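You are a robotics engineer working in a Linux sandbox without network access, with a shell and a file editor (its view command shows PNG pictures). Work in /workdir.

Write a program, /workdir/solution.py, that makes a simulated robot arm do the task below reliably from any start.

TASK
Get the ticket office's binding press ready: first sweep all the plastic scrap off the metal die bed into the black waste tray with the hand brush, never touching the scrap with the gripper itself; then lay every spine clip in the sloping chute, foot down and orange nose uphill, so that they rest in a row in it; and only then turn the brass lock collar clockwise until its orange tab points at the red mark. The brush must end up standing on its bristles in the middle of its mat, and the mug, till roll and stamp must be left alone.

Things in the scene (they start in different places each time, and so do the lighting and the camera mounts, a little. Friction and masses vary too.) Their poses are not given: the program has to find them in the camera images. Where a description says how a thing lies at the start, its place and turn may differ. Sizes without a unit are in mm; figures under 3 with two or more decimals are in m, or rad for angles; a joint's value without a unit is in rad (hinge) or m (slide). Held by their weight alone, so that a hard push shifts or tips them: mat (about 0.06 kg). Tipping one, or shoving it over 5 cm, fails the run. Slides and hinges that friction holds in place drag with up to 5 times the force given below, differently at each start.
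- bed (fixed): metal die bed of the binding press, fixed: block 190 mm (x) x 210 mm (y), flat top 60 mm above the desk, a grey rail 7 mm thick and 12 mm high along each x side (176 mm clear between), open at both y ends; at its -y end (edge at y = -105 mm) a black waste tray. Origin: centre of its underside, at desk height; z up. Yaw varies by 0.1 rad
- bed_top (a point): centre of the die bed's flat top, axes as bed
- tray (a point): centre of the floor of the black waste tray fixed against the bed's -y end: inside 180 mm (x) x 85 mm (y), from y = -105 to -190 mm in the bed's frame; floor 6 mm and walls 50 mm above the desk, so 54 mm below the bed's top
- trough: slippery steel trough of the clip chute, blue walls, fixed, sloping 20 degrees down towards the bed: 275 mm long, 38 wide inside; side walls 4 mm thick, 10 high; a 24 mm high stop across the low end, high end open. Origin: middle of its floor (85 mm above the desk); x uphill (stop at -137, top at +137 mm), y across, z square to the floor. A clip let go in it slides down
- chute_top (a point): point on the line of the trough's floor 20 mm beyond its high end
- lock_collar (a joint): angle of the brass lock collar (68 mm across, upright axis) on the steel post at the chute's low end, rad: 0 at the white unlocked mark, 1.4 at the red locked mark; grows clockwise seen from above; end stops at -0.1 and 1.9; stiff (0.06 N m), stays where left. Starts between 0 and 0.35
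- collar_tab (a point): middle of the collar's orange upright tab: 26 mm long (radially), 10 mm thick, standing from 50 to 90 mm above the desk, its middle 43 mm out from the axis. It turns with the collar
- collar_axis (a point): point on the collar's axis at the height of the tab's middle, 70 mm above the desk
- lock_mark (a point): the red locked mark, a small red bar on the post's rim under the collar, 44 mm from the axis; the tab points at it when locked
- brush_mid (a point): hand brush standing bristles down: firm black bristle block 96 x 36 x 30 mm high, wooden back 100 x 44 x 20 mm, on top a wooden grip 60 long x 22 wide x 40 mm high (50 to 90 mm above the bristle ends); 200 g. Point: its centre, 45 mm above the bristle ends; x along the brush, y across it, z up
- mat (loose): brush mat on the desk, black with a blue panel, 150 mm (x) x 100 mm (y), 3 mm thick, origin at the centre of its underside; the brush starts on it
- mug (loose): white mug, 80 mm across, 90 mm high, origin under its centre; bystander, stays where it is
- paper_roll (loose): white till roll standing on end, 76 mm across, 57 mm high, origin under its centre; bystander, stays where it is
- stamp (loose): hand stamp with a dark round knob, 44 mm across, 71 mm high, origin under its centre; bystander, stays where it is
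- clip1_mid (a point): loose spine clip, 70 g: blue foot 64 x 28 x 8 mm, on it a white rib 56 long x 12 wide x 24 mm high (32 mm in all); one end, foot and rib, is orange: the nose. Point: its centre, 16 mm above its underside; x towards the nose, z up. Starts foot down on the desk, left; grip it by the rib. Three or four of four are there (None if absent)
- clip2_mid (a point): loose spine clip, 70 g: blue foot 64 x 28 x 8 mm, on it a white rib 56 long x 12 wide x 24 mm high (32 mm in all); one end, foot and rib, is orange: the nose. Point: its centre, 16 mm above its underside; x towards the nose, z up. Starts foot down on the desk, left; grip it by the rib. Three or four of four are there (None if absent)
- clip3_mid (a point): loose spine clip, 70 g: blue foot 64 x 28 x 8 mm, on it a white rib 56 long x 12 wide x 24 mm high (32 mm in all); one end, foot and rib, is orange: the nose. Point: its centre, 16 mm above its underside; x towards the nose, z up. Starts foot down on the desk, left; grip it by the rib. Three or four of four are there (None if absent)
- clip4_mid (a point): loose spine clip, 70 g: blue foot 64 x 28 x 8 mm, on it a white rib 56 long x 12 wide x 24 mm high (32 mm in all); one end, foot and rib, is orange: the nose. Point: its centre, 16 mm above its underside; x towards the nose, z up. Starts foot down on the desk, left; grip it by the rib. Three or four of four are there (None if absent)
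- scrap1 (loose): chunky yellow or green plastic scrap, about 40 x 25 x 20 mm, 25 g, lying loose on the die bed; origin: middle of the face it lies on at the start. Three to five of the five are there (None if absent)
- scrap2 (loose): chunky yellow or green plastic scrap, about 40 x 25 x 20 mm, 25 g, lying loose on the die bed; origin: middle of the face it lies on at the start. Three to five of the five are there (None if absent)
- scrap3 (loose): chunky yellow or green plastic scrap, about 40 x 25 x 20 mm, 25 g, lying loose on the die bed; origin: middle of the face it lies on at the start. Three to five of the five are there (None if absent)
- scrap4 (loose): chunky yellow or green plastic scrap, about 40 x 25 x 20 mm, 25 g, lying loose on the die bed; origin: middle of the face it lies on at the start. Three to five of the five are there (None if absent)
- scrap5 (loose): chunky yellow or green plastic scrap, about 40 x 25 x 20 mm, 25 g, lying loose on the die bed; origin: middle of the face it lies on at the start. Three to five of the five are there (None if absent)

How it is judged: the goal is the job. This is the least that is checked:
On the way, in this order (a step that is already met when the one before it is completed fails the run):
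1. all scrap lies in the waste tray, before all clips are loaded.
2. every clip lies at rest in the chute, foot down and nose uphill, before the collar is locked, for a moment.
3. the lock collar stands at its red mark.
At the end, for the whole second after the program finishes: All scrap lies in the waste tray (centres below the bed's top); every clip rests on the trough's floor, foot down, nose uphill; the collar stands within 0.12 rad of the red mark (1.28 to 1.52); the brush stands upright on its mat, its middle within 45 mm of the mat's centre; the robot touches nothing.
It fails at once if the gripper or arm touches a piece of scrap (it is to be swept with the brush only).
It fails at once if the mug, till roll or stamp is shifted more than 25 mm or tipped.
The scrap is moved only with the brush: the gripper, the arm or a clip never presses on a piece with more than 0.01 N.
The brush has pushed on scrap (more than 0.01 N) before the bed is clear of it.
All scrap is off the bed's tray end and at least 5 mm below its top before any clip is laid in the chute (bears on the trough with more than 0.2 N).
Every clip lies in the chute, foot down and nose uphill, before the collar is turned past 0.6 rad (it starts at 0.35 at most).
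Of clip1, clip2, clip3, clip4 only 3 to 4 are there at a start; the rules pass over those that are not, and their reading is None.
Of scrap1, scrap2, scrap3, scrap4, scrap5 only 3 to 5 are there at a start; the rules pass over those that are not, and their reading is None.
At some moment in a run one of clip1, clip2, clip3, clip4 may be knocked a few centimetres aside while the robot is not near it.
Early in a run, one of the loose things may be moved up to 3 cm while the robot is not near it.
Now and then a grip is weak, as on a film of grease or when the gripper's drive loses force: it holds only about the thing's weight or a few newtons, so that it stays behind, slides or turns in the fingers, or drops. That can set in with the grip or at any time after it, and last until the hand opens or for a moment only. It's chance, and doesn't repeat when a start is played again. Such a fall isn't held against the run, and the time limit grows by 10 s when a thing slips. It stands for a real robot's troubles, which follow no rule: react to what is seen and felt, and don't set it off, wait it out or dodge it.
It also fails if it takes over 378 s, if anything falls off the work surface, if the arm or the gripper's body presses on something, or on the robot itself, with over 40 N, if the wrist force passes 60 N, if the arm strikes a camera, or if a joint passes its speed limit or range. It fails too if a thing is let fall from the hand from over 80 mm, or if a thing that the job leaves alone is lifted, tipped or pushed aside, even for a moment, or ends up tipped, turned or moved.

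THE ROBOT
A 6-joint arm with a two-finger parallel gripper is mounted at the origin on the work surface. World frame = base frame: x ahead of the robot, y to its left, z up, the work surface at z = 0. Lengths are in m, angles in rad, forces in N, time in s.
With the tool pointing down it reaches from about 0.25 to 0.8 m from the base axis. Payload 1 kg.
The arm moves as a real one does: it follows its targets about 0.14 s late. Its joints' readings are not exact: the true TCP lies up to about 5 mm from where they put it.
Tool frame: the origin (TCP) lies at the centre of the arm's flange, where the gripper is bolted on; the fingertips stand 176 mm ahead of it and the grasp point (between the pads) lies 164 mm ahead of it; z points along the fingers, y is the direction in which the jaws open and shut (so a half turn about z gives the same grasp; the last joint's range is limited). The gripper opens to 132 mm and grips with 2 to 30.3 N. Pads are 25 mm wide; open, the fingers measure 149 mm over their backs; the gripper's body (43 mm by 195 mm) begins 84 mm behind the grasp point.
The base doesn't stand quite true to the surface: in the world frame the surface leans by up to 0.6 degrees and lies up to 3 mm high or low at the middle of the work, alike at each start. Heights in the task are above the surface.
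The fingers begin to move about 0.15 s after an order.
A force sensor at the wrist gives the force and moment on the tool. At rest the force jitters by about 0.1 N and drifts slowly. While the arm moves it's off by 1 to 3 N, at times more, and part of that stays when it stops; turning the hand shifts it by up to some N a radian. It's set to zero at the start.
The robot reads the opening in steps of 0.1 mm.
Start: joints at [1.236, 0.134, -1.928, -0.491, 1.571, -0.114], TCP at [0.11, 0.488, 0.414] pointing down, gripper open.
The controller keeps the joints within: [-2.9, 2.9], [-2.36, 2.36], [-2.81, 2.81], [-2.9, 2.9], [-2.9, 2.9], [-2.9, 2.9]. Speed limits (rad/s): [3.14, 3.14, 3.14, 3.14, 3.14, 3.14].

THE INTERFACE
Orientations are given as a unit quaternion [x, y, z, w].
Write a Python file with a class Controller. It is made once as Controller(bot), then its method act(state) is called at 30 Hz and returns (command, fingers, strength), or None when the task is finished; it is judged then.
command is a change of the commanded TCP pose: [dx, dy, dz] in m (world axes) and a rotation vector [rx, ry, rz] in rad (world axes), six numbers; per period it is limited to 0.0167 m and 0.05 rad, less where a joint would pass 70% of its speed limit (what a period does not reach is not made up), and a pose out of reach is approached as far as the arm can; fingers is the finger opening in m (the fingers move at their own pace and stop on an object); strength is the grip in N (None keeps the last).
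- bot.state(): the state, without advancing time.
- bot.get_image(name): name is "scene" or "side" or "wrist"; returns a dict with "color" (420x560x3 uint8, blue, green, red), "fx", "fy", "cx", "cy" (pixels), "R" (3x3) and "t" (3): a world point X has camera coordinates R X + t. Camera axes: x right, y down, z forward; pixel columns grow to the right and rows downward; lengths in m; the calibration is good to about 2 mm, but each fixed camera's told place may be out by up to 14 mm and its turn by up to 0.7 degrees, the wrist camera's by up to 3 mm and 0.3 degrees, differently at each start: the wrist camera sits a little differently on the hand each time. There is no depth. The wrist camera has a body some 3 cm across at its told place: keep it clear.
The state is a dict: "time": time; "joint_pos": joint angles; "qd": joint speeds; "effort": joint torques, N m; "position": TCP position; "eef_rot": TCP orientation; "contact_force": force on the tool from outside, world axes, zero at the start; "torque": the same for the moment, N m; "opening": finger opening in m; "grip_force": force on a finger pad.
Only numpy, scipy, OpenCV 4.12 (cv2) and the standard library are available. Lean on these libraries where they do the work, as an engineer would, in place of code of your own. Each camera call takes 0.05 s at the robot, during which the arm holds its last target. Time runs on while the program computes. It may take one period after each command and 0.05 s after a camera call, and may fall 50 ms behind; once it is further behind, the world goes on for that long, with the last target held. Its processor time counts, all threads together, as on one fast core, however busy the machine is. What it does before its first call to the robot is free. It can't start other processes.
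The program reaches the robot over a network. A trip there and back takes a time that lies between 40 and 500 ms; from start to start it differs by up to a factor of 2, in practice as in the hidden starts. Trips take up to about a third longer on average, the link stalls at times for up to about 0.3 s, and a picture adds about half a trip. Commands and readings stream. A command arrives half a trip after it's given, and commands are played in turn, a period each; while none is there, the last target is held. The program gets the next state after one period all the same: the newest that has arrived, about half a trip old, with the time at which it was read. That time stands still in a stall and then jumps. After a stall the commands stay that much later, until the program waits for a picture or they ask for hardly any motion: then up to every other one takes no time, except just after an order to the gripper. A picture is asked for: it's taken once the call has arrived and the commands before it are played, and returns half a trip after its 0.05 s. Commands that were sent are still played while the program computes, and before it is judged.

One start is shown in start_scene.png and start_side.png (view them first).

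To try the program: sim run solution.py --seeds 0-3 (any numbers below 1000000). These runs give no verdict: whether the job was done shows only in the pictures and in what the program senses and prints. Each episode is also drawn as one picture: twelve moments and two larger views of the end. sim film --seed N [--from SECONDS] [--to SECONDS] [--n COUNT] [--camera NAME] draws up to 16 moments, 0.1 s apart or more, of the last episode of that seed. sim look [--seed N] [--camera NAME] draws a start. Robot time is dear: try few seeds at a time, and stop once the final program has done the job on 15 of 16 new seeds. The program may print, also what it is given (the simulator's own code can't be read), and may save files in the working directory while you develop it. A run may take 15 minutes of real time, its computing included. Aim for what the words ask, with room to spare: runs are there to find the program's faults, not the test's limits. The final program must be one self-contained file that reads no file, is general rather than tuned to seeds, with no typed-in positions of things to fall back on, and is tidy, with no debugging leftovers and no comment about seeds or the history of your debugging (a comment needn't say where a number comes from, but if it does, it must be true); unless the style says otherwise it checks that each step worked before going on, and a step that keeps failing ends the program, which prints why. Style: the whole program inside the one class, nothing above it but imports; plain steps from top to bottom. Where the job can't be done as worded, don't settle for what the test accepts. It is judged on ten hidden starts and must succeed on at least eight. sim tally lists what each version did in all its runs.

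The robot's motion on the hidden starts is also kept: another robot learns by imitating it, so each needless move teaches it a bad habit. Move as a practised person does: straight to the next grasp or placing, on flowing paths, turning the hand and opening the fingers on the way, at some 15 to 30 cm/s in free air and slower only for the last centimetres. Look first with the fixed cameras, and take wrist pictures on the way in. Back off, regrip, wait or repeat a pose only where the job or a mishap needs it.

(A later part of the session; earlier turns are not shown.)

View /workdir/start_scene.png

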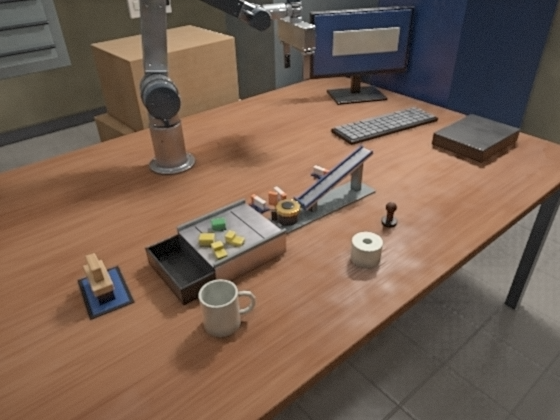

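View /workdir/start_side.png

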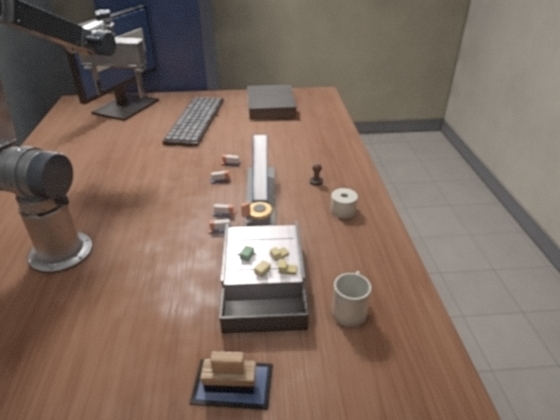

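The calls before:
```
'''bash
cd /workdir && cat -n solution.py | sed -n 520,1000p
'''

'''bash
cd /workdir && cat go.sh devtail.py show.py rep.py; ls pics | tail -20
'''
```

```text
   520	            if name == 'brush':
   521	                patch = mask & self.outline(view, self.placed(name, T), .03)
   522	                covered = patch & self.outline(view, self.placed(name, T)[1:], .002)
   523	                score -= .5 * (1 - covered.sum() / max(patch.sum(), mask.sum() / 2, 1)) * bool(points)
   524	            return T, score
   525	
   526	        fits = []
   527	        for rests, enough in (((0,), .6), ((1, 2), .58), ((3, 4, 5), 0)):
   528	            level = [judged(T @ self.rests[name][i], score) for i in rests for place in places
   529	                     for T, score in [self.fit_any_yaw(view, (name, i), place, reach, screens)]]
   530	            level.sort(key=lambda f: -f[1])
   531	            leaning = [judged(*f) for T, _ in level[:2] for f in self.fit_leaning(view, name, T, screens)]
   532	            fits += [f for f in level + leaning if self.apart(f[0], others, .02)]
   533	            best = max(fits, key=lambda f: f[1], default=(None, 0))
   534	            if best[1] >= enough:
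   535	                break
   536	        return best
   537	
   538	    # ------------------------------------------------------------------ moving
   539	
   540	    def flange(self):
   541	        """The flange's pose in the world as the joints give it."""
   542	        T = self.pose(*self.state['position'])
   543	        T[:3, :3] = Rotation.from_quat(self.state['eef_rot']).as_matrix()
   544	        return T
   545	
   546	    def tool(self, hand):
   547	        """The flange's pose for a hand pose."""
   548	        return self.pose(*hand, np.pi) @ self.pose(z=-self.GRASP_DEPTH)
   549	
   550	    def hand_at(self, tool):
   551	        return np.r_[self.apply(tool, (0, 0, self.GRASP_DEPTH)), self.heading(tool), -np.arcsin(tool[2, 0])]
   552	
   553	    def holding(self, T):
   554	        """The hand pose that puts the load at T."""
   555	        return self.hand_at(T @ np.linalg.inv(self.load[1]))
   556	
   557	    def over(self, T, height):
   558	        """The hand pose above a thing, in line with it, with the camera on the side away from the base."""
   559	        return np.r_[T[:2, 3], T[2, 3] + height, self.wrap(self.heading(T), np.pi), 0]
   560	
   561	    def backed(self, hand, distance):
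   562	        """A hand pose drawn back along the fingers."""
   563	        return hand - np.r_[self.tool(hand)[:3, 2] * distance, 0, 0]
   564	
   565	    def command(self, hand):
   566	        target = self.desk @ self.tool(hand)
   567	        turn = Rotation.from_matrix(target[:3, :3] @ self.target[:3, :3].T).as_rotvec()
   568	        change = np.r_[target[:3, 3] - self.target[:3, 3], turn]
   569	        self.hand, self.target = hand, target
   570	        return change, self.fingers, self.strength
   571	
   572	    def wait(self, seconds):
   573	        for _ in range(round(seconds / self.PERIOD)):
   574	            yield self.command(self.hand)
   575	
   576	    def move(self, *stops):
   577	        """Flow through (hand pose, speed) stops with rounded corners. Brakes and gives False if the load is lost."""
   578	        points = np.array([self.hand] + [hand for hand, _ in stops])
   579	        legs = np.diff(points, axis=0)
   580	        durations = np.maximum(np.linalg.norm(legs[:, :3], axis=1) / [speed for _, speed in stops],
   581	                               np.linalg.norm(legs[:, 3:], axis=1) / self.TURN_RATE)
   582	        times = np.r_[0, np.cumsum(durations + 1e-6)]
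   583	        window = np.hanning(13)[1:-1]
   584	        ticks = np.arange(1 - len(window), times[-1] / self.PERIOD + len(window)) * self.PERIOD
   585	        path = np.array([np.convolve(np.interp(ticks, times, p), window / window.sum(), 'valid') for p in points.T]).T
   586	        place, rate, held = 0.0, 1.0, True
   587	        while place < len(path) - 1 and rate > .01:
   588	            held = held and (self.load is None or self.still_held())
   589	            rate -= 0 if held else 1 / 3
   590	            place += rate
   591	            yield self.command(np.array([np.interp(place, np.arange(len(path)), p) for p in path.T]))
   592	        return held
   593	
   594	    def travel(self, goal, *then):
   595	        """Go to a hand pose by the lowest arc that clears everything, and on through any further stops."""
   596	        obstacles = self.obstacles()
   597	        line = np.linspace(self.hand, goal, 25)
   598	        for hand in line:
   599	            level = np.linalg.inv(self.pose(*hand[:4]))
   600	            tool, near = level @ self.tool(hand), self.apply(level, obstacles)
   601	            body, *fingers = self.gripper_at(tool, self.load[2] if self.load else self.fingers)
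   602	            parts = [[body], self.camera_at(tool), fingers[:2], fingers[2:]]
   603	            parts += [self.placed(self.load[0], tool @ self.load[1])] if self.load else []
   604	            lift = 0
   605	            for corners in map(self.corners, parts):
   606	                low, high = corners.min(0), corners.max(0)
   607	                under = ((near[:, :2] > low[:2] - .012) & (near[:, :2] < high[:2] + .012)).all(1)
   608	                lift = max(lift, near[under, 2].max(initial=.006 - hand[2]) + .014 - low[2])
   609	            hand[2] += lift
   610	        arc = []
   611	        for i in range(len(line)):
   612	            while len(arc) > 1 and line[arc[-1], 2] < 1e-4 + np.interp(arc[-1], [arc[-2], i], line[[arc[-2], i], 2]):
   613	                arc.pop()
   614	            arc.append(i)
   615	        return (yield from self.move(*[(line[i], self.FAST) for i in arc], (goal, self.NEAR), *then))
   616	
   617	    def obstacles(self):
   618	        """Points on the edges of everything the hand has to clear."""
   619	        things = [('bed', self.bed), ('chute', self.chute), ('tab', self.collar(self.tab)), ('brush', self.brush)]
   620	        things += [('clip', T) for T in self.other_clips()]
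   621	        edges = [self.apply(T, self.shapes[name]['edge']) for name, T in things if T is not None]
   622	        return np.vstack(edges + [self.scrap])
   623	
   624	    def room(self, hand, opening, obstacles):
   625	        """How far the gripper, its camera and the wrist stay from the obstacles and the desk; below 0 out of reach."""
   626	        tool = self.tool(hand)
   627	        wrist = self.box((-45, 45), (-45, 45), (-130, 20), frame=tool)
   628	        boxes = self.gripper_at(tool, opening) + self.camera_at(tool) + [wrist]
   629	        reach = np.hypot(*self.apply(tool, (0, 0, -.1))[:2])
   630	        return min(self.distance(obstacles, boxes).min(), self.lowest(boxes), reach - .24, .765 - reach)
   631	
   632	    def grip(self, width, leeway=.004):
   633	        """Close the fingers. True if they stop at the expected width and hold firmly; a weak grip is taken anew."""
   634	        opening = self.fingers
   635	        for _ in range(2):
   636	            self.fingers, shut = 0.0, 0
   637	            for _ in range(75):
   638	                yield self.command(self.hand)
   639	                shut += self.state['opening'] < width + .004
   640	                firm = self.state['grip_force'] > .6 * self.GRIP
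   641	                if firm or shut > 15:
   642	                    break
   643	            around = abs(self.state['opening'] - width) < leeway
   644	            if around and firm:
   645	                return True
   646	            yield from self.release(opening)
   647	            if not around:
   648	                break
   649	            print('The grip is weak: taking it anew.')
   650	            yield from self.wait(.6)
   651	        return False
   652	
   653	    def still_held(self):
   654	        return self.state['opening'] > self.load[2] - .003
   655	
   656	    def release(self, opening):
   657	        """Let the arm settle, then open the fingers."""
   658	        yield from self.wait(.1)
   659	        self.fingers, self.load = opening, None
   660	        yield from self.wait(.2)
   661	
   662	    # ------------------------------------------------------------------ geometry
   663	
   664	    @staticmethod
   665	    def pose(x=0.0, y=0.0, z=0.0, yaw=0.0, pitch=0.0, roll=0.0):
   666	        T = np.eye(4)
   667	        if yaw or pitch or roll:
   668	            T[:3, :3] = Rotation.from_euler('ZYX', [yaw, pitch, roll]).as_matrix()
   669	        T[:3, 3] = x, y, z
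   670	        return T
   671	
   672	    @staticmethod
   673	    def shifted(T, steps):
   674	        """T moved by each of the steps (x, y, z, roll, pitch, yaw in its own frame)."""
   675	        moves = np.tile(np.eye(4), (len(steps), 1, 1))
   676	        moves[:, :3, :3] = Rotation.from_rotvec(steps[:, 3:]).as_matrix()
   677	        moves[:, :3, 3] = steps[:, :3]
   678	        return T @ moves
   679	
   680	    @staticmethod
   681	    def apply(T, points):
   682	        return np.asarray(points, float) @ T[:3, :3].T + T[:3, 3]
   683	
   684	    @staticmethod
   685	    def in_frame(frame, T):
   686	        return np.linalg.solve(frame, T[:, 3])[:3]
   687	
   688	    @staticmethod
   689	    def heading(T):
   690	        return np.arctan2(T[1, 0], T[0, 0])
   691	
   692	    @staticmethod
   693	    def wrap(angle, period=2 * np.pi):
   694	        return (angle + period / 2) % period - period / 2
   695	
   696	    @staticmethod
   697	    def apart(T, others, gap):
   698	        return all(np.linalg.norm(T[:3, 3] - U[:3, 3]) > gap for U in others)
   699	
   700	    def corners(self, boxes, margin=0.0):
   701	        signs = np.array([(i, j, k) for i in (-1, 1) for j in (-1, 1) for k in (-1, 1)])
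   702	        return np.vstack([self.apply(b['T'], signs * (b['half'] + margin)) for b in boxes])
   703	
   704	    def lowest(self, boxes):
   705	        return self.corners(boxes)[:, 2].min()
   706	
   707	    def distance(self, points, boxes):
   708	        """How far each point is from the nearest of the boxes."""
   709	        gaps = [np.abs(self.apply(np.linalg.inv(b['T']), points)) - b['half'] for b in boxes]
   710	        return np.min([np.linalg.norm(g.clip(0), axis=1) + g.max(1).clip(None, 0) for g in gaps], axis=0)
   711	
   712	    @staticmethod
   713	    def hidden(points, eye, boxes):
   714	        """Which points have one of the boxes between them and the eye."""
   715	        inverse = np.linalg.inv([b['T'] for b in boxes])
   716	        half = np.maximum(np.array([b['half'] for b in boxes]) - .0003, 0)[:, None]
   717	        start = points @ inverse[:, :3, :3].transpose(0, 2, 1) + inverse[:, None, :3, 3]
   718	        ray = (inverse[:, :3, :3] @ eye + inverse[:, :3, 3])[:, None] - start + 1e-9
   719	        a, b = (-half - start) / ray, (half - start) / ray
   720	        return (np.minimum(a, b).max(2).clip(0) < np.maximum(a, b).min(2).clip(None, 1)).any(0)
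   721	
   722	    # ------------------------------------------------------------------ shapes
   723	
   724	    def build_shapes(self):
   725	        """Box models of the things, in mm, each in its own frame with z up from its underside."""
   726	        box = self.box
   727	        self.trough = self.pose(z=.085, pitch=-self.SLOPE)
   728	        bed = [box((-95, 95), (-105, 105), (0, 60)), box((-88, 88), (-105, 105), (60, 60), 'grey', edges=False),
   729	               box((-94, 94), (-195, -190), (0, 50), 'dark'), box((-90, 90), (-190, -105), (6, 6), 'dark', edges=False)]
   730	        for s in (-1, 1):
   731	            bed += [box((88 * s, 95 * s), (-105, 105), (60, 72), 'grey'),
   732	                    box((90 * s, 94 * s), (-190, -105), (0, 50), 'dark'),
   733	                    box((-80, 80), (53.5 * s - 5, 56.5 * s - 5), (60, 60))]
   734	        chute = [box((-137, 137), (-19, 19), (-4, 0), 'grey', self.trough, edges=False),
   735	                 box((-142, -137), (-23, 23), (-4, 24), 'blue', self.trough),
   736	                 box((-137, 137), (19, 23), (-4, 10), 'blue', self.trough),
   737	                 box((-137, 137), (-23, -19), (-4, 10), 'blue', self.trough),
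   738	                 box((-204, -151), (-27, 27), (0, 55), edges=False), box((82, 98), (-15, 15), (0, 110), edges=False),
   739	                 box((-214, 136), (-45, 45), (4, 4))]
   740	        axis = 1000 * self.COLLAR_AXIS
   741	        clip = [box((-32, 22), (-14, 14), (0, 8), 'blue'), box((22, 32), (-14, 14), (0, 8), 'orange'),
   742	                box((-28, 14), (-6, 6), (8, 32), 'white'), box((14, 28), (-6, 6), (8, 32), 'orange')]
   743	        brush = [box((-48, 48), (-18, 18), (0, 30), 'dark'),  # the wood is rounded, so it looks a little small
   744	                 box((-49, 49), (-21.2, 21.2), (30, 49), 'yellow'), box((-29, 29), (-10.3, 10.3), (49, 89), 'yellow')]
   745	        mat = [box((-75, 75), (-50, 50), (3, 3)), box((-65, 65), (-40, 40), (3, 3), 'blue')]
   746	        mat += [box((-75, 75), (40 * s, 50 * s), (3, 3), 'dark', edges=False) for s in (-1, 1)]
   747	        self.shapes = dict(
   748	            bed=self.shape(bed, .022), mat=self.shape(mat, .012), brush=self.shape(brush, .012),
   749	            chute=self.shape(chute, .014, [(axis, 55.5, 33, 'yellow'), (axis, 59, 18.4, 'grey')]),
   750	            clip=self.shape(clip, .008), tab=self.shape([box((30, 56), (-5, 5), (50, 90), 'orange')], .004),
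   751	            pads=self.shape([box((-11, 11), (66 * s, 68.5 * s), (124.5, 175), 'dark') for s in (-1, 1)], .003))
   752	        self.rests = {}  # upright, on either side, on either end and on its head
   753	        for name, side, step in (('clip', np.radians(108), .008), ('brush', np.pi / 2, .012)):
   754	            self.rests[name] = []
   755	            for pitch, roll in ((0, 0), (0, side), (0, -side), (np.pi / 2, 0), (-np.pi / 2, 0), (0, np.pi)):
   756	                turn = self.pose(pitch=pitch, roll=roll) @ self.pose(z=-self.HOLDS[name]['core'])
   757	                rest = self.pose(z=-self.lowest(self.placed(name, turn))) @ turn
   758	                self.shapes[name, len(self.rests[name])] = self.shape(self.placed(name, rest), step)
   759	                self.rests[name].append(rest)
   760	
   761	    def box(self, x, y, z, colour=None, frame=np.eye(4), edges=True):
   762	        """A coloured box from its extents in mm."""
   763	        low, high = np.sort(np.array([x, y, z], float)).T / 1000
   764	        return dict(T=frame @ self.pose(*(low + high) / 2), half=(high - low) / 2, colour=colour, edges=edges)
   765	
   766	    def shape(self, boxes, step, discs=()):
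   767	        """Sample points on the edges and faces of some boxes and of level discs (x, z, radius, colour)."""
   768	        edge, along, face, colour = [], [], [], []
   769	        for b in boxes:
   770	            half, T = b['half'], b['T']
   771	            ticks = [h * (2 * (np.arange(n) + .5) / n - 1) for h, n in zip(half, np.ceil(2 * half / step))]
   772	            sides = [np.unique([-h, h]) for h in half]
< truncated lines 254-265 >
...ndpoint=False):
   785	                spoke = radius * np.array([np.cos(a), np.sin(a), 0])
   786	                edge.append((spoke + (x, 0, z)) / 1000)
   787	                along.append([-np.sin(a), np.cos(a), 0])
   788	                face.append((.8 * spoke + (x, 0, z)) / 1000)
   789	                colour.append(self.COLOURS.index(tint))
   790	        return dict(boxes=boxes, edge=np.array(edge), along=np.array(along),
   791	                    face=np.array(face), colour=np.array(colour))
   792	
   793	    def placed(self, name, T):
   794	        return [dict(b, T=T @ b['T']) for b in self.shapes[name]['boxes']]
   795	
   796	    def gripper_at(self, tool, opening):
   797	        """The gripper as boxes, a little oversize: body, then pairs of pads, fingers and slides."""
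   798	        half = 500 * opening
   799	        parts = [((-13, 13), (half - 1, half + 9.5), (125, 177)), ((-16, 16), (half - 1, half + 12), (80, 127)),
   800	                 ((-20, 20), (half + 5, half + 55), (80, 95))]
   801	        return [self.box((-23, 23), (-99, 99), (20, 82), frame=tool)] + [
   802	            self.box(x, s * np.array(y), z, frame=tool) for x, y, z in parts for s in (-1, 1)]
   803	
   804	    def camera_at(self, tool):
   805	        return [self.box((-20, 20), (-20, 20), (-20, 20), frame=tool @ self.mount)]
   806	
   807	    # ------------------------------------------------------------------ pictures
   808	
   809	    def calibrate_wrist(self):
   810	        """Find how the wrist camera sits on the hand from where it sees the wide open pads."""
   811	        picture = self.bot.get_image('wrist')
   812	        self.state = self.bot.state()
   813	        self.told_mount = np.linalg.inv(self.flange()) @ self.camera_pose(picture)
   814	        view = self.analyse(picture, self.told_mount)
   815	        pads, score = self.fit(view, 'pads', self.pose(z=-.002), (.005, .005, .003, 0, 0, 0), rounds=12, count=300)
   816	        pads = self.polish(view, 'pads', pads, (.001, .001, .001, 0, 0, 0)) if score > .5 else np.eye(4)
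   817	        self.mount = np.linalg.inv(pads) @ self.told_mount
   818	
   819	    @staticmethod
   820	    def camera_pose(picture):
   821	        return np.linalg.inv(np.vstack([np.c_[picture['R'], picture['t']], (0, 0, 0, 1)]))
   822	
   823	    def look(self):
   824	        """Take a wrist picture, noting where the gripper and its load block the view."""
   825	        picture = self.bot.get_image('wrist')
   826	        self.state = self.bot.state()
   827	        tool = np.linalg.inv(self.desk) @ self.camera_pose(picture) @ np.linalg.inv(self.told_mount)
   828	        view = self.analyse(picture, tool @ self.mount)
   829	        view['tool'], view['screens'] = tool, self.gripper_at(tool, self.state['opening'])
   830	        if self.load:
   831	            view['screens'] += self.placed(self.load[0], tool @ self.load[1])
   832	        return view
   833	
   834	    def analyse(self, picture, camera=None):
   835	        """Turn a picture into a projection, maps of colour and a map of edge direction."""
   836	        if camera is None:
   837	            camera = np.linalg.inv(self.desk) @ self.camera_pose(picture)
   838	        K = np.array([[picture['fx'], 0, picture['cx']], [0, picture['fy'], picture['cy']], [0, 0, 1]])
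   839	        b, g, r = cv2.split(cv2.GaussianBlur(picture['color'].astype(np.float32), (0, 0), .7))
   840	        total = r + g + b + 30
   841	        warm, green = (r - b) / total, (2 * g - r - b) / total
   842	        desk = warm[::6, ::6] > .07
   843	        tint = warm / np.median(warm[::6, ::6][desk])  # 1 for the desk's wood, 0 for grey, below 0 for blue
   844	        sallow = green - tint * np.median(green[::6, ::6][desk])
   845	        grey = np.clip(2 - np.abs(tint) / .35, 0, 1)
   846	        colours = [np.clip(-tint / .35 - .3, 0, 1), grey * np.clip(total / 120 - 2, 0, 1), grey,
   847	                   np.clip(3 - total / 110, 0, 1), np.clip(tint / .5 - 1, 0, 1),
   848	                   np.clip(sallow / .024 + .3, .5, 1) * np.clip(tint / .25 - 1, 0, 1)]
   849	        tones = cv2.merge([np.log(total), 4 * warm, 5 * green])
   850	        gx, gy = (cv2.Sobel(tones, -1, *order, scale=1 / 8) for order in ((1, 0), (0, 1)))
   851	        xx, yy, xy = (cv2.transform(m, np.ones((1, 3), np.float32)) for m in (gx * gx, gy * gy, gx * gy))
   852	        strength = np.sqrt(xx + yy) + 1e-6
   853	        weight = 1 / (strength * (strength + .08))
   854	        return dict(P=K @ np.linalg.inv(camera)[:3], eye=camera[:3, 3], focal=picture['fx'], tones=tones,
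   855	                    edges=cv2.merge([(xx - yy) * weight, 2 * xy * weight]), colours=colours,
   856	                    tint=tint, scrap=(green > .055) & (total > 120), screens=[], blurred={})
   857	
   858	    @staticmethod
   859	    def maps(view, blur):
   860	        """The edge map and the stacked colour maps, blurred by some pixels."""
   861	        if blur not in view['blurred']:
   862	            maps = view['edges'] * (1 + blur / 3), np.vstack(view['colours'])
   863	            view['blurred'][blur] = [cv2.GaussianBlur(m, (0, 0), blur) if blur else m for m in maps]
   864	        return view['blurred'][blur]
   865	
   866	    @staticmethod
   867	    def project(view, points):
   868	        q = points @ view['P'][:, :3].T + view['P'][:, 3]
   869	        return q[..., :2] / np.maximum(q[..., 2:], 1e-3)
   870	
   871	    @staticmethod
   872	    def on_level(view, pixels, z):
   873	        """Where the rays through some pixels meet the level z."""
   874	        rays = np.c_[pixels, np.ones(len(pixels))] @ np.linalg.inv(view['P'][:, :3]).T
   875	        return view['eye'] + rays * (z - view['eye'][2]) / rays[:, 2:]
   876	
   877	    def outline(self, view, boxes, margin):
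   878	        """The pixels that some boxes cover."""
   879	        mask = np.zeros(view['scrap'].shape, np.uint8)
   880	        for b in boxes:
   881	            pixels = self.project(view, self.corners([b], margin))
   882	            cv2.fillConvexPoly(mask, cv2.convexHull(pixels.clip(-20000, 20000).astype(np.int32)), 1)
   883	        return mask > 0
   884	
   885	    def blobs(self, view, mask, z, least):
   886	        """Centres, on the level z, of the patches of a mask that cover at least some square metres; largest first."""
   887	        _, _, stats, centres = cv2.connectedComponentsWithStats(mask.astype(np.uint8))
   888	        points = self.on_level(view, centres[1:], z)
   889	        areas = stats[1:, cv2.CC_STAT_AREA] * (np.linalg.norm(points - view['eye'], axis=1) / view['focal']) ** 2
   890	        return [points[i] for i in np.argsort(-areas) if areas[i] > least]
   891	
   892	    # ------------------------------------------------------------------ fitting shapes to pictures
   893	
   894	    def in_sight(self, view, name, T, screens=()):
   895	        """The edge and face points of a shape that the camera sees when the shape is at T."""
   896	        shape, boxes = self.shapes[name], self.placed(name, T) + view['screens'] + list(screens)
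   897	        points = self.apply(T, np.vstack([shape['edge'], shape['face']]))
   898	        inside = (np.abs(self.project(view, points) - (280, 210)) < (274, 204)).all(1)
   899	        e, f = np.split(inside & ~self.hidden(points, view['eye'], boxes), [len(shape['edge'])])
   900	        pixels = self.project(view, self.apply(T, shape['edge'][e]))
   901	        tangent = self.project(view, self.apply(T, shape['edge'][e] + .001 * shape['along'][e])) - pixels
   902	        share = 1 / np.sqrt(np.bincount(shape['colour'][f], minlength=1)[shape['colour'][f]])
   903	        return dict(edge=shape['edge'][e], angle=np.arctan2(tangent[:, 1], tangent[:, 0]) + np.pi / 2,
   904	                    face=shape['face'][f], colour=shape['colour'][f], share=share / max(share.sum(), 1e-9))
   905	
   906	    def score(self, view, seen, poses, blur):
   907	        """How well the picture's edges and colours agree with each of the poses: 0 not at all, 1 fully."""
   908	        if min(len(seen['edge']), len(seen['face'])) < 16:
   909	            return np.zeros(len(poses))
   910	        edges, colours = self.maps(view, blur)
   911	        points = np.vstack([seen['edge'], seen['face']])
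   912	        points = np.c_[points, np.ones(len(points))].T.astype(np.float32)
   913	        q = (view['P'] @ poses).astype(np.float32).reshape(-1, 4) @ points
   914	        u, v = (q[i::3] / np.maximum(q[2::3], 1e-3) for i in (0, 1))
   915	        n, height = len(seen['edge']), len(edges)
   916	        direction = np.c_[np.cos(2 * seen['angle']), np.sin(2 * seen['angle'])].ravel()
   917	        agreement = cv2.remap(edges, u[:, :n], v[:, :n], cv2.INTER_LINEAR).reshape(len(poses), -1) @ direction / n
   918	        rows = v[:, n:].clip(0, height - 1) + (height * seen['colour']).astype(np.float32)
   919	        return (agreement + cv2.remap(colours, u[:, n:], rows, cv2.INTER_LINEAR) @ seen['share']) / 2
   920	
   921	    def fit(self, view, name, T, span, screens=(), rounds=9, count=160):
   922	        """Search coarse to fine for a shape's pose within a span round T. Returns the pose and its score."""
   923	        span = np.array(span, float)
   924	        points = self.shapes[name]['edge']
   925	        pixel = np.linalg.norm(self.apply(T, points.mean(0)) - view['eye']) / view['focal']
   926	        grain = pixel * np.repeat([1, 1 / np.linalg.norm(points, axis=1).mean()], 3)
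   927	        steps = np.vstack([np.zeros(6), self.random.uniform(-1, 1, (3 * count, 6)) * span])
   928	        spread, best = min((span / grain).max() / 4, 8), T
   929	        for i in range(rounds):
   930	            if i % 3 == 0:
   931	                seen = self.in_sight(view, name, best, screens)
   932	            scores = self.score(view, seen, self.shifted(T, steps), 4 if spread > 4 else 1.5 if spread > 1.2 else 0)
   933	            elite = steps[np.argsort(-scores, kind='stable')[:12]]
   934	            best = self.shifted(T, elite[:1])[0]
   935	            noise = self.random.normal(size=(count, 6)) * np.minimum(spread * grain * (1, 1, 2, 1, 1, 1), span / 2)
   936	            steps = np.vstack([elite, np.clip(elite[self.random.integers(12, size=count)] + noise, -span, span)])
   937	            spread = max(.62 * spread, .2)
   938	        return best, self.score(view, self.in_sight(view, name, best, screens), best[None], 0)[0]
   939	
   940	    def shown(self, view, name, T, screens=()):
   941	        """The share of a shape's near side that is neither covered nor outside the picture."""
   942	        near_side = ~self.hidden(self.apply(T, self.shapes[name]['edge']), view['eye'], self.placed(name, T))
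   943	        return len(self.in_sight(view, name, T, screens)['edge']) / near_side.sum()
   944	
   945	    def fit_any_yaw(self, view, name, place, reach, screens=()):
   946	        """Fit a thing near a place, whichever way it is turned. A fit that is mostly out of sight counts for less."""
   947	        def attempt(T, span, rounds, count):
   948	            T, score = self.fit(view, name, T, span, screens, rounds, count)
   949	            return T, score * min(1, self.shown(view, name, T, screens) / .7)
   950	
   951	        trials = [attempt(place @ self.pose(yaw=i * np.pi / 4), (reach, reach, 0, 0, 0, .5), 3, 50) for i in range(8)]
   952	        trials.sort(key=lambda f: -f[1])
   953	        return max((attempt(T, (.008, .008, 0, 0, 0, .3), 6, 80) for T, _ in trials[:3]), key=lambda f: f[1])
   954	
   955	    def fit_leaning(self, view, name, T, screens):
   956	        """Fits near a pose of a thing that may lean on something. They have to beat a level fit by a margin."""
   957	        size, core = self.HOLDS[name]['size'][0], self.pose(z=self.HOLDS[name]['core'])
   958	        fits = [self.fit(view, name, T @ core @ self.pose(roll=roll) @ np.linalg.inv(core),
   959	                         (.2 * size, .3 * size, .25 * size, .35, .45, .3), screens, 15, 250) for roll in (-.6, 0, .6)]
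   960	        return [(T, score * min(1, self.shown(view, name, T, screens) / .7) - .04)
   961	                for T, score in fits if self.lowest(self.placed(name, T)) > -.008]
   962	
   963	    def fit_clip(self, view, T, span, screens):
   964	        """Fit a clip near a pose, with its nose either way."""
   965	        return max((self.fit(view, 'clip', T @ self.pose(yaw=yaw), span, screens, 6, 80) for yaw in (0, np.pi)),
   966	                   key=lambda f: f[1])
   967	
   968	    def search_desk(self, view, name, yaw):
   969	        """Look for a large thing anywhere within the arm's reach."""
   970	        x, y = (a.ravel() for a in np.meshgrid(np.arange(.25, .8, .02), np.arange(-.7, .7, .02)))
   971	        poses = np.tile(self.pose(yaw=yaw), (len(x), 1, 1))
   972	        poses[:, 0, 3], poses[:, 1, 3] = x, y
   973	        scores = self.score(view, self.in_sight(view, name, poses.mean(0)), poses, 4)
   974	        fits = []
   975	        for _ in range(3):
   976	            T = poses[scores.argmax()]
   977	            fits.append(self.fit(view, name, T, (.025, .025, 0, 0, 0, .4), count=80))
   978	            scores[np.hypot(x - T[0, 3], y - T[1, 3]) < .05] = -1
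   979	        return max(fits, key=lambda f: f[1])
   980	
   981	    def polish(self, view, name, T, give, screens=()):
   982	        """Least-squares fit of a shape's edges to the nearest edges in the picture; give is how far T may be out."""
   983	        give, step = np.array(give, float), np.zeros(6)
   984	        seen = self.in_sight(view, name, T, screens)
   985	        if len(seen['edge']) < 16:
   986	            return T
   987	        normal = np.c_[np.cos(seen['angle']), np.sin(seen['angle'])]
   988	        offsets = np.arange(-3, 3.01, .25)
   989	        for width in (1.5, 1.0, .7, .7):
   990	            poses = self.shifted(T, step + np.vstack([np.zeros(6), np.eye(6) * 1e-4]))
   991	            pixels = np.array([self.project(view, self.apply(M, seen['edge'])) for M in poses])
   992	            slope = ((pixels[1:] - pixels[0]) * normal).sum(2).T / 1e-4
   993	            lines = [pixels[0][:, None] + (offsets[:, None] + side) * normal[:, None] for side in (-.6, .6)]
   994	            inner, outer = (cv2.remap(view['tones'], line.astype(np.float32), None, cv2.INTER_LINEAR) for line in lines)
   995	            contrast = np.linalg.norm(outer - inner, axis=2)
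   996	            peaks = np.zeros_like(contrast)
   997	            peaks[:, 1:-1] = contrast[:, 1:-1] * (contrast[:, 1:-1] >= np.maximum(contrast[:, 2:], contrast[:, :-2]))
   998	            peaks = peaks / (peaks + .15) / (1 + (offsets / width) ** 2)
   999	            weight, miss, A = peaks.max(1), offsets[peaks.argmax(1)], slope * give
  1000	            step = give * np.linalg.solve(A.T * weight @ A + np.eye(6), A.T * weight @ (miss + slope @ step))
```

```text
#!/bin/bash
cd /workdir; cat solution.py devtail.py $2 > dev.py; sim run dev.py --seeds $1

import pickle, time, os, traceback, inspect, sys
Base = Controller
class Spy:
    def __init__(s, bot, c): s.b=bot; s.c=c
    def state(s): return s.b.state()
    def get_image(s, n):
        im=s.b.get_image(n); s.c.pics.append(dict(im,name=n,st=s.b.state(),fits=[],who=sys._getframe(2).f_code.co_name)); s.c.dump(); return im
class Controller(Base):
    def __init__(s, bot):
        s.pics=[]; s.log=[]; s.txt=[]; s.tag=None; s.lasth=True
        super().__init__(Spy(bot,s))
    def dump(s, final=False):
        if s.tag is None: s.tag='%.4f'%s.pics[0]['t'][2]; print('tag',s.tag); s.f=open('/workdir/r/%s.pkl'%s.tag,'wb'); s.np=0; s.nl=0
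        n=len(s.pics)-(0 if final else 1) if final or len(s.pics)>3 else 0
        pickle.dump((s.pics[s.np:n],s.log[s.nl:]),s.f); s.f.flush(); s.np=n; s.nl=len(s.log)
    def analyse(s,pic,camera=None):
        v=super().analyse(pic,camera)
        rec=[p for p in s.pics if p['color'] is pic['color']][0]; v['rec']=rec; rec['P']=v['P']; rec['eye']=v['eye']
        rec['ctx']={k:getattr(s,k,None) for k in('bed','chute','mat','brush','tab','load','loaded','mount','told_mount','hand')}; rec['ctx']['clips']=list(s.clips)
        return v
    def note(s,view,name,r,who):
        T,sc=r; view['rec']['fits'].append((who,name,T,sc,view['screens']))
    def fit(s,view,name,*a,**k):
        r=super().fit(view,name,*a,**k); who=sys._getframe(1).f_code.co_name
        if who not in('attempt','fit_leaning','<genexpr>','search_desk') and s.ok(who): s.note(view,name,r,who)
        return r
    def fit_any_yaw(s,view,name,*a,**k):
        r=super().fit_any_yaw(view,name,*a,**k); (isinstance(name,str) and s.note(view,name,r,'any')); return r
    def ok(s,who): return who!='see_lost'
    def fit_clip(s,view,*a):
        r=super().fit_clip(view,*a); s.note(view,'clip',r,'fc'); return r
    def see_lost(s,view,name,spot):
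        t=time.process_time(); view['rec']['lost']=(name,spot); r=super().see_lost(view,name,spot); r[0] is None or s.note(view,name,r,'lost'); print('lost %s %.1fs'%(name,time.process_time()-t),None if r[0] is None else (r[0][:3,3].round(3),r[0][:3,2].round(2)),round(r[1],2)); return r
    def search_desk(s,view,name,*a,**k):
        r=super().search_desk(view,name,*a,**k); s.note(view,name,r,'desk'); return r
    def act(s,st):
        try: r=super().act(st)
        except Exception: traceback.print_exc(file=sys.stdout); r=None
        g=s.steps; path=[]
        while g is not None and hasattr(g,'gi_code'): path.append(g.gi_code.co_name); g=g.gi_yieldfrom
        if r is not None and DROP: r=DROP(s,st,r,path)
        s.log.append((dict(st),s.hand.copy(),s.fingers,'/'.join(path[1:]),s.load and s.load[0],s.strength))
        if r is None: s.dump(True)
        elif len(s.log)%30==0: s.dump()
        return r
DROP=None
import sys,pickle,glob,os,cv2,numpy as np
from solution import Controller
from v2 import grid
np.set_printoptions(precision=1,suppress=True,linewidth=200)
C=Controller.__new__(Controller); C.build_shapes(); C.random=np.random.default_rng(0)
def load(tag):
    f=open('r/%s.pkl'%tag,'rb'); P=[];L=[]
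    try:
        while 1: p,l=pickle.load(f); P+=p; L+=l
    except Exception: pass
    return P,L
def phases(L):
    i=0
    while i<len(L):
        j=i
        while j<len(L) and L[j][3]==L[i][3]: j+=1
        F=np.array([l[0]['contact_force'] for l in L[i:j]]); k=np.linalg.norm(F,axis=1).argmax()
        o=[l[0]['opening']*1000 for l in L[i:j]]; g=[l[0]['grip_force'] for l in L[i:j]]
        print('%6.2f %-52s F %s open %.1f..%.1f grip %.1f..%.1f'%(L[i][0]['time'],L[i][3],F[k],o[0],o[-1],min(g),g[-1]),L[j-1][1][:3]*1000,np.degrees(L[j-1][1][3:])); i=j
if __name__=='__main__':
    P,L=load(sys.argv[1]); out=[]
    if 'p' in sys.argv[2]: phases(L)
    sel=[int(a) for a in sys.argv[3:]] or range(len(P))
    for i in sel:
        p=P[i]; img=p['color'].copy()
        if 'f' in sys.argv[2]: print(i,'%.1f'%p['st']['time'],p['name'],p['who'],' | '.join('%s %.1f %.1f %.1f %.2f s%.2f'%(n,*T[:3,3]*1000,C.heading(T),sc) for w,n,T,sc,_ in p['fits']))
        if 'n' not in sys.argv[2]:
          for w,n,T,sc,scr in p['fits']:
            v=dict(P=p['P'],eye=p['eye'],screens=scr)
            if sc>.3 and n in C.shapes:
              for q in C.project(v,C.apply(T,C.in_sight(v,n,T)['edge'])): cv2.circle(img,tuple((q*4).round().astype(int).tolist()),3,(0,255,0) if sc>.5 else(0,0,255),-1,cv2.LINE_AA,2)
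        cv2.putText(img,'%d %s %.1f'%(i,p['who'],p['st']['time']),(5,410),0,.6,(0,255,255),2); out.append(img)
    cv2.imwrite('z.png',grid(out,4 if len(out)>9 else 3))
def restore(p):
    import copy
    class B:
        def state(s): return p['st']
        def get_image(s,n): return p
    c=Controller(B())
    for k,v in p['ctx'].items(): setattr(c,k,copy.deepcopy(v))
    c.chute_seen=True
    return c
from show import *
for t in sys.argv[1:]:
    P,L=load(t); print('==',t)
    ev=[(round(l[0]['time'],1),l[3].split('/')[1:3],round(l[0]['grip_force'],1)) for i,l in enumerate(L) if l[4] and l[0]['grip_force']<.8*l[5]]
    if ev: print('WEAK',ev[0],ev[-1],len(ev))
    F=np.array([np.linalg.norm(l[0]['contact_force']) for l in L]); d={}
    for f,l in zip(F,L):
        if f>11: k='/'.join(l[3].split('/')[:4]); d[k]=max(d.get(k,0),round(f))
    print('F',d)
    print(' || '.join(p['who'][:9]+' '+' '.join('%s:%.2f'%(n[:2],sc) for w,n,T,sc,_ in p['fits']) for p in P))
    print('tab',[round(C.wrap(C.heading(f[2])-C.heading(p['fits'][0][2]))-C.LOCKED,3) for p in P for f in p['fits'] if f[1]=='tab'])
film_30_5.png
film_30_6.png
film_30_7.png
film_34_10.png
film_34_11.png
film_34_8.png
film_34_9.png
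film_38_12.png
film_38_13.png
film_38_14.png
film_38_15.png
film_42_100.png
film_42_101.png
film_42_102.png
film_42_103.png
look_1.png
look_2.png
part_0_0.png
part_1_0.png
part_2_11.png
```

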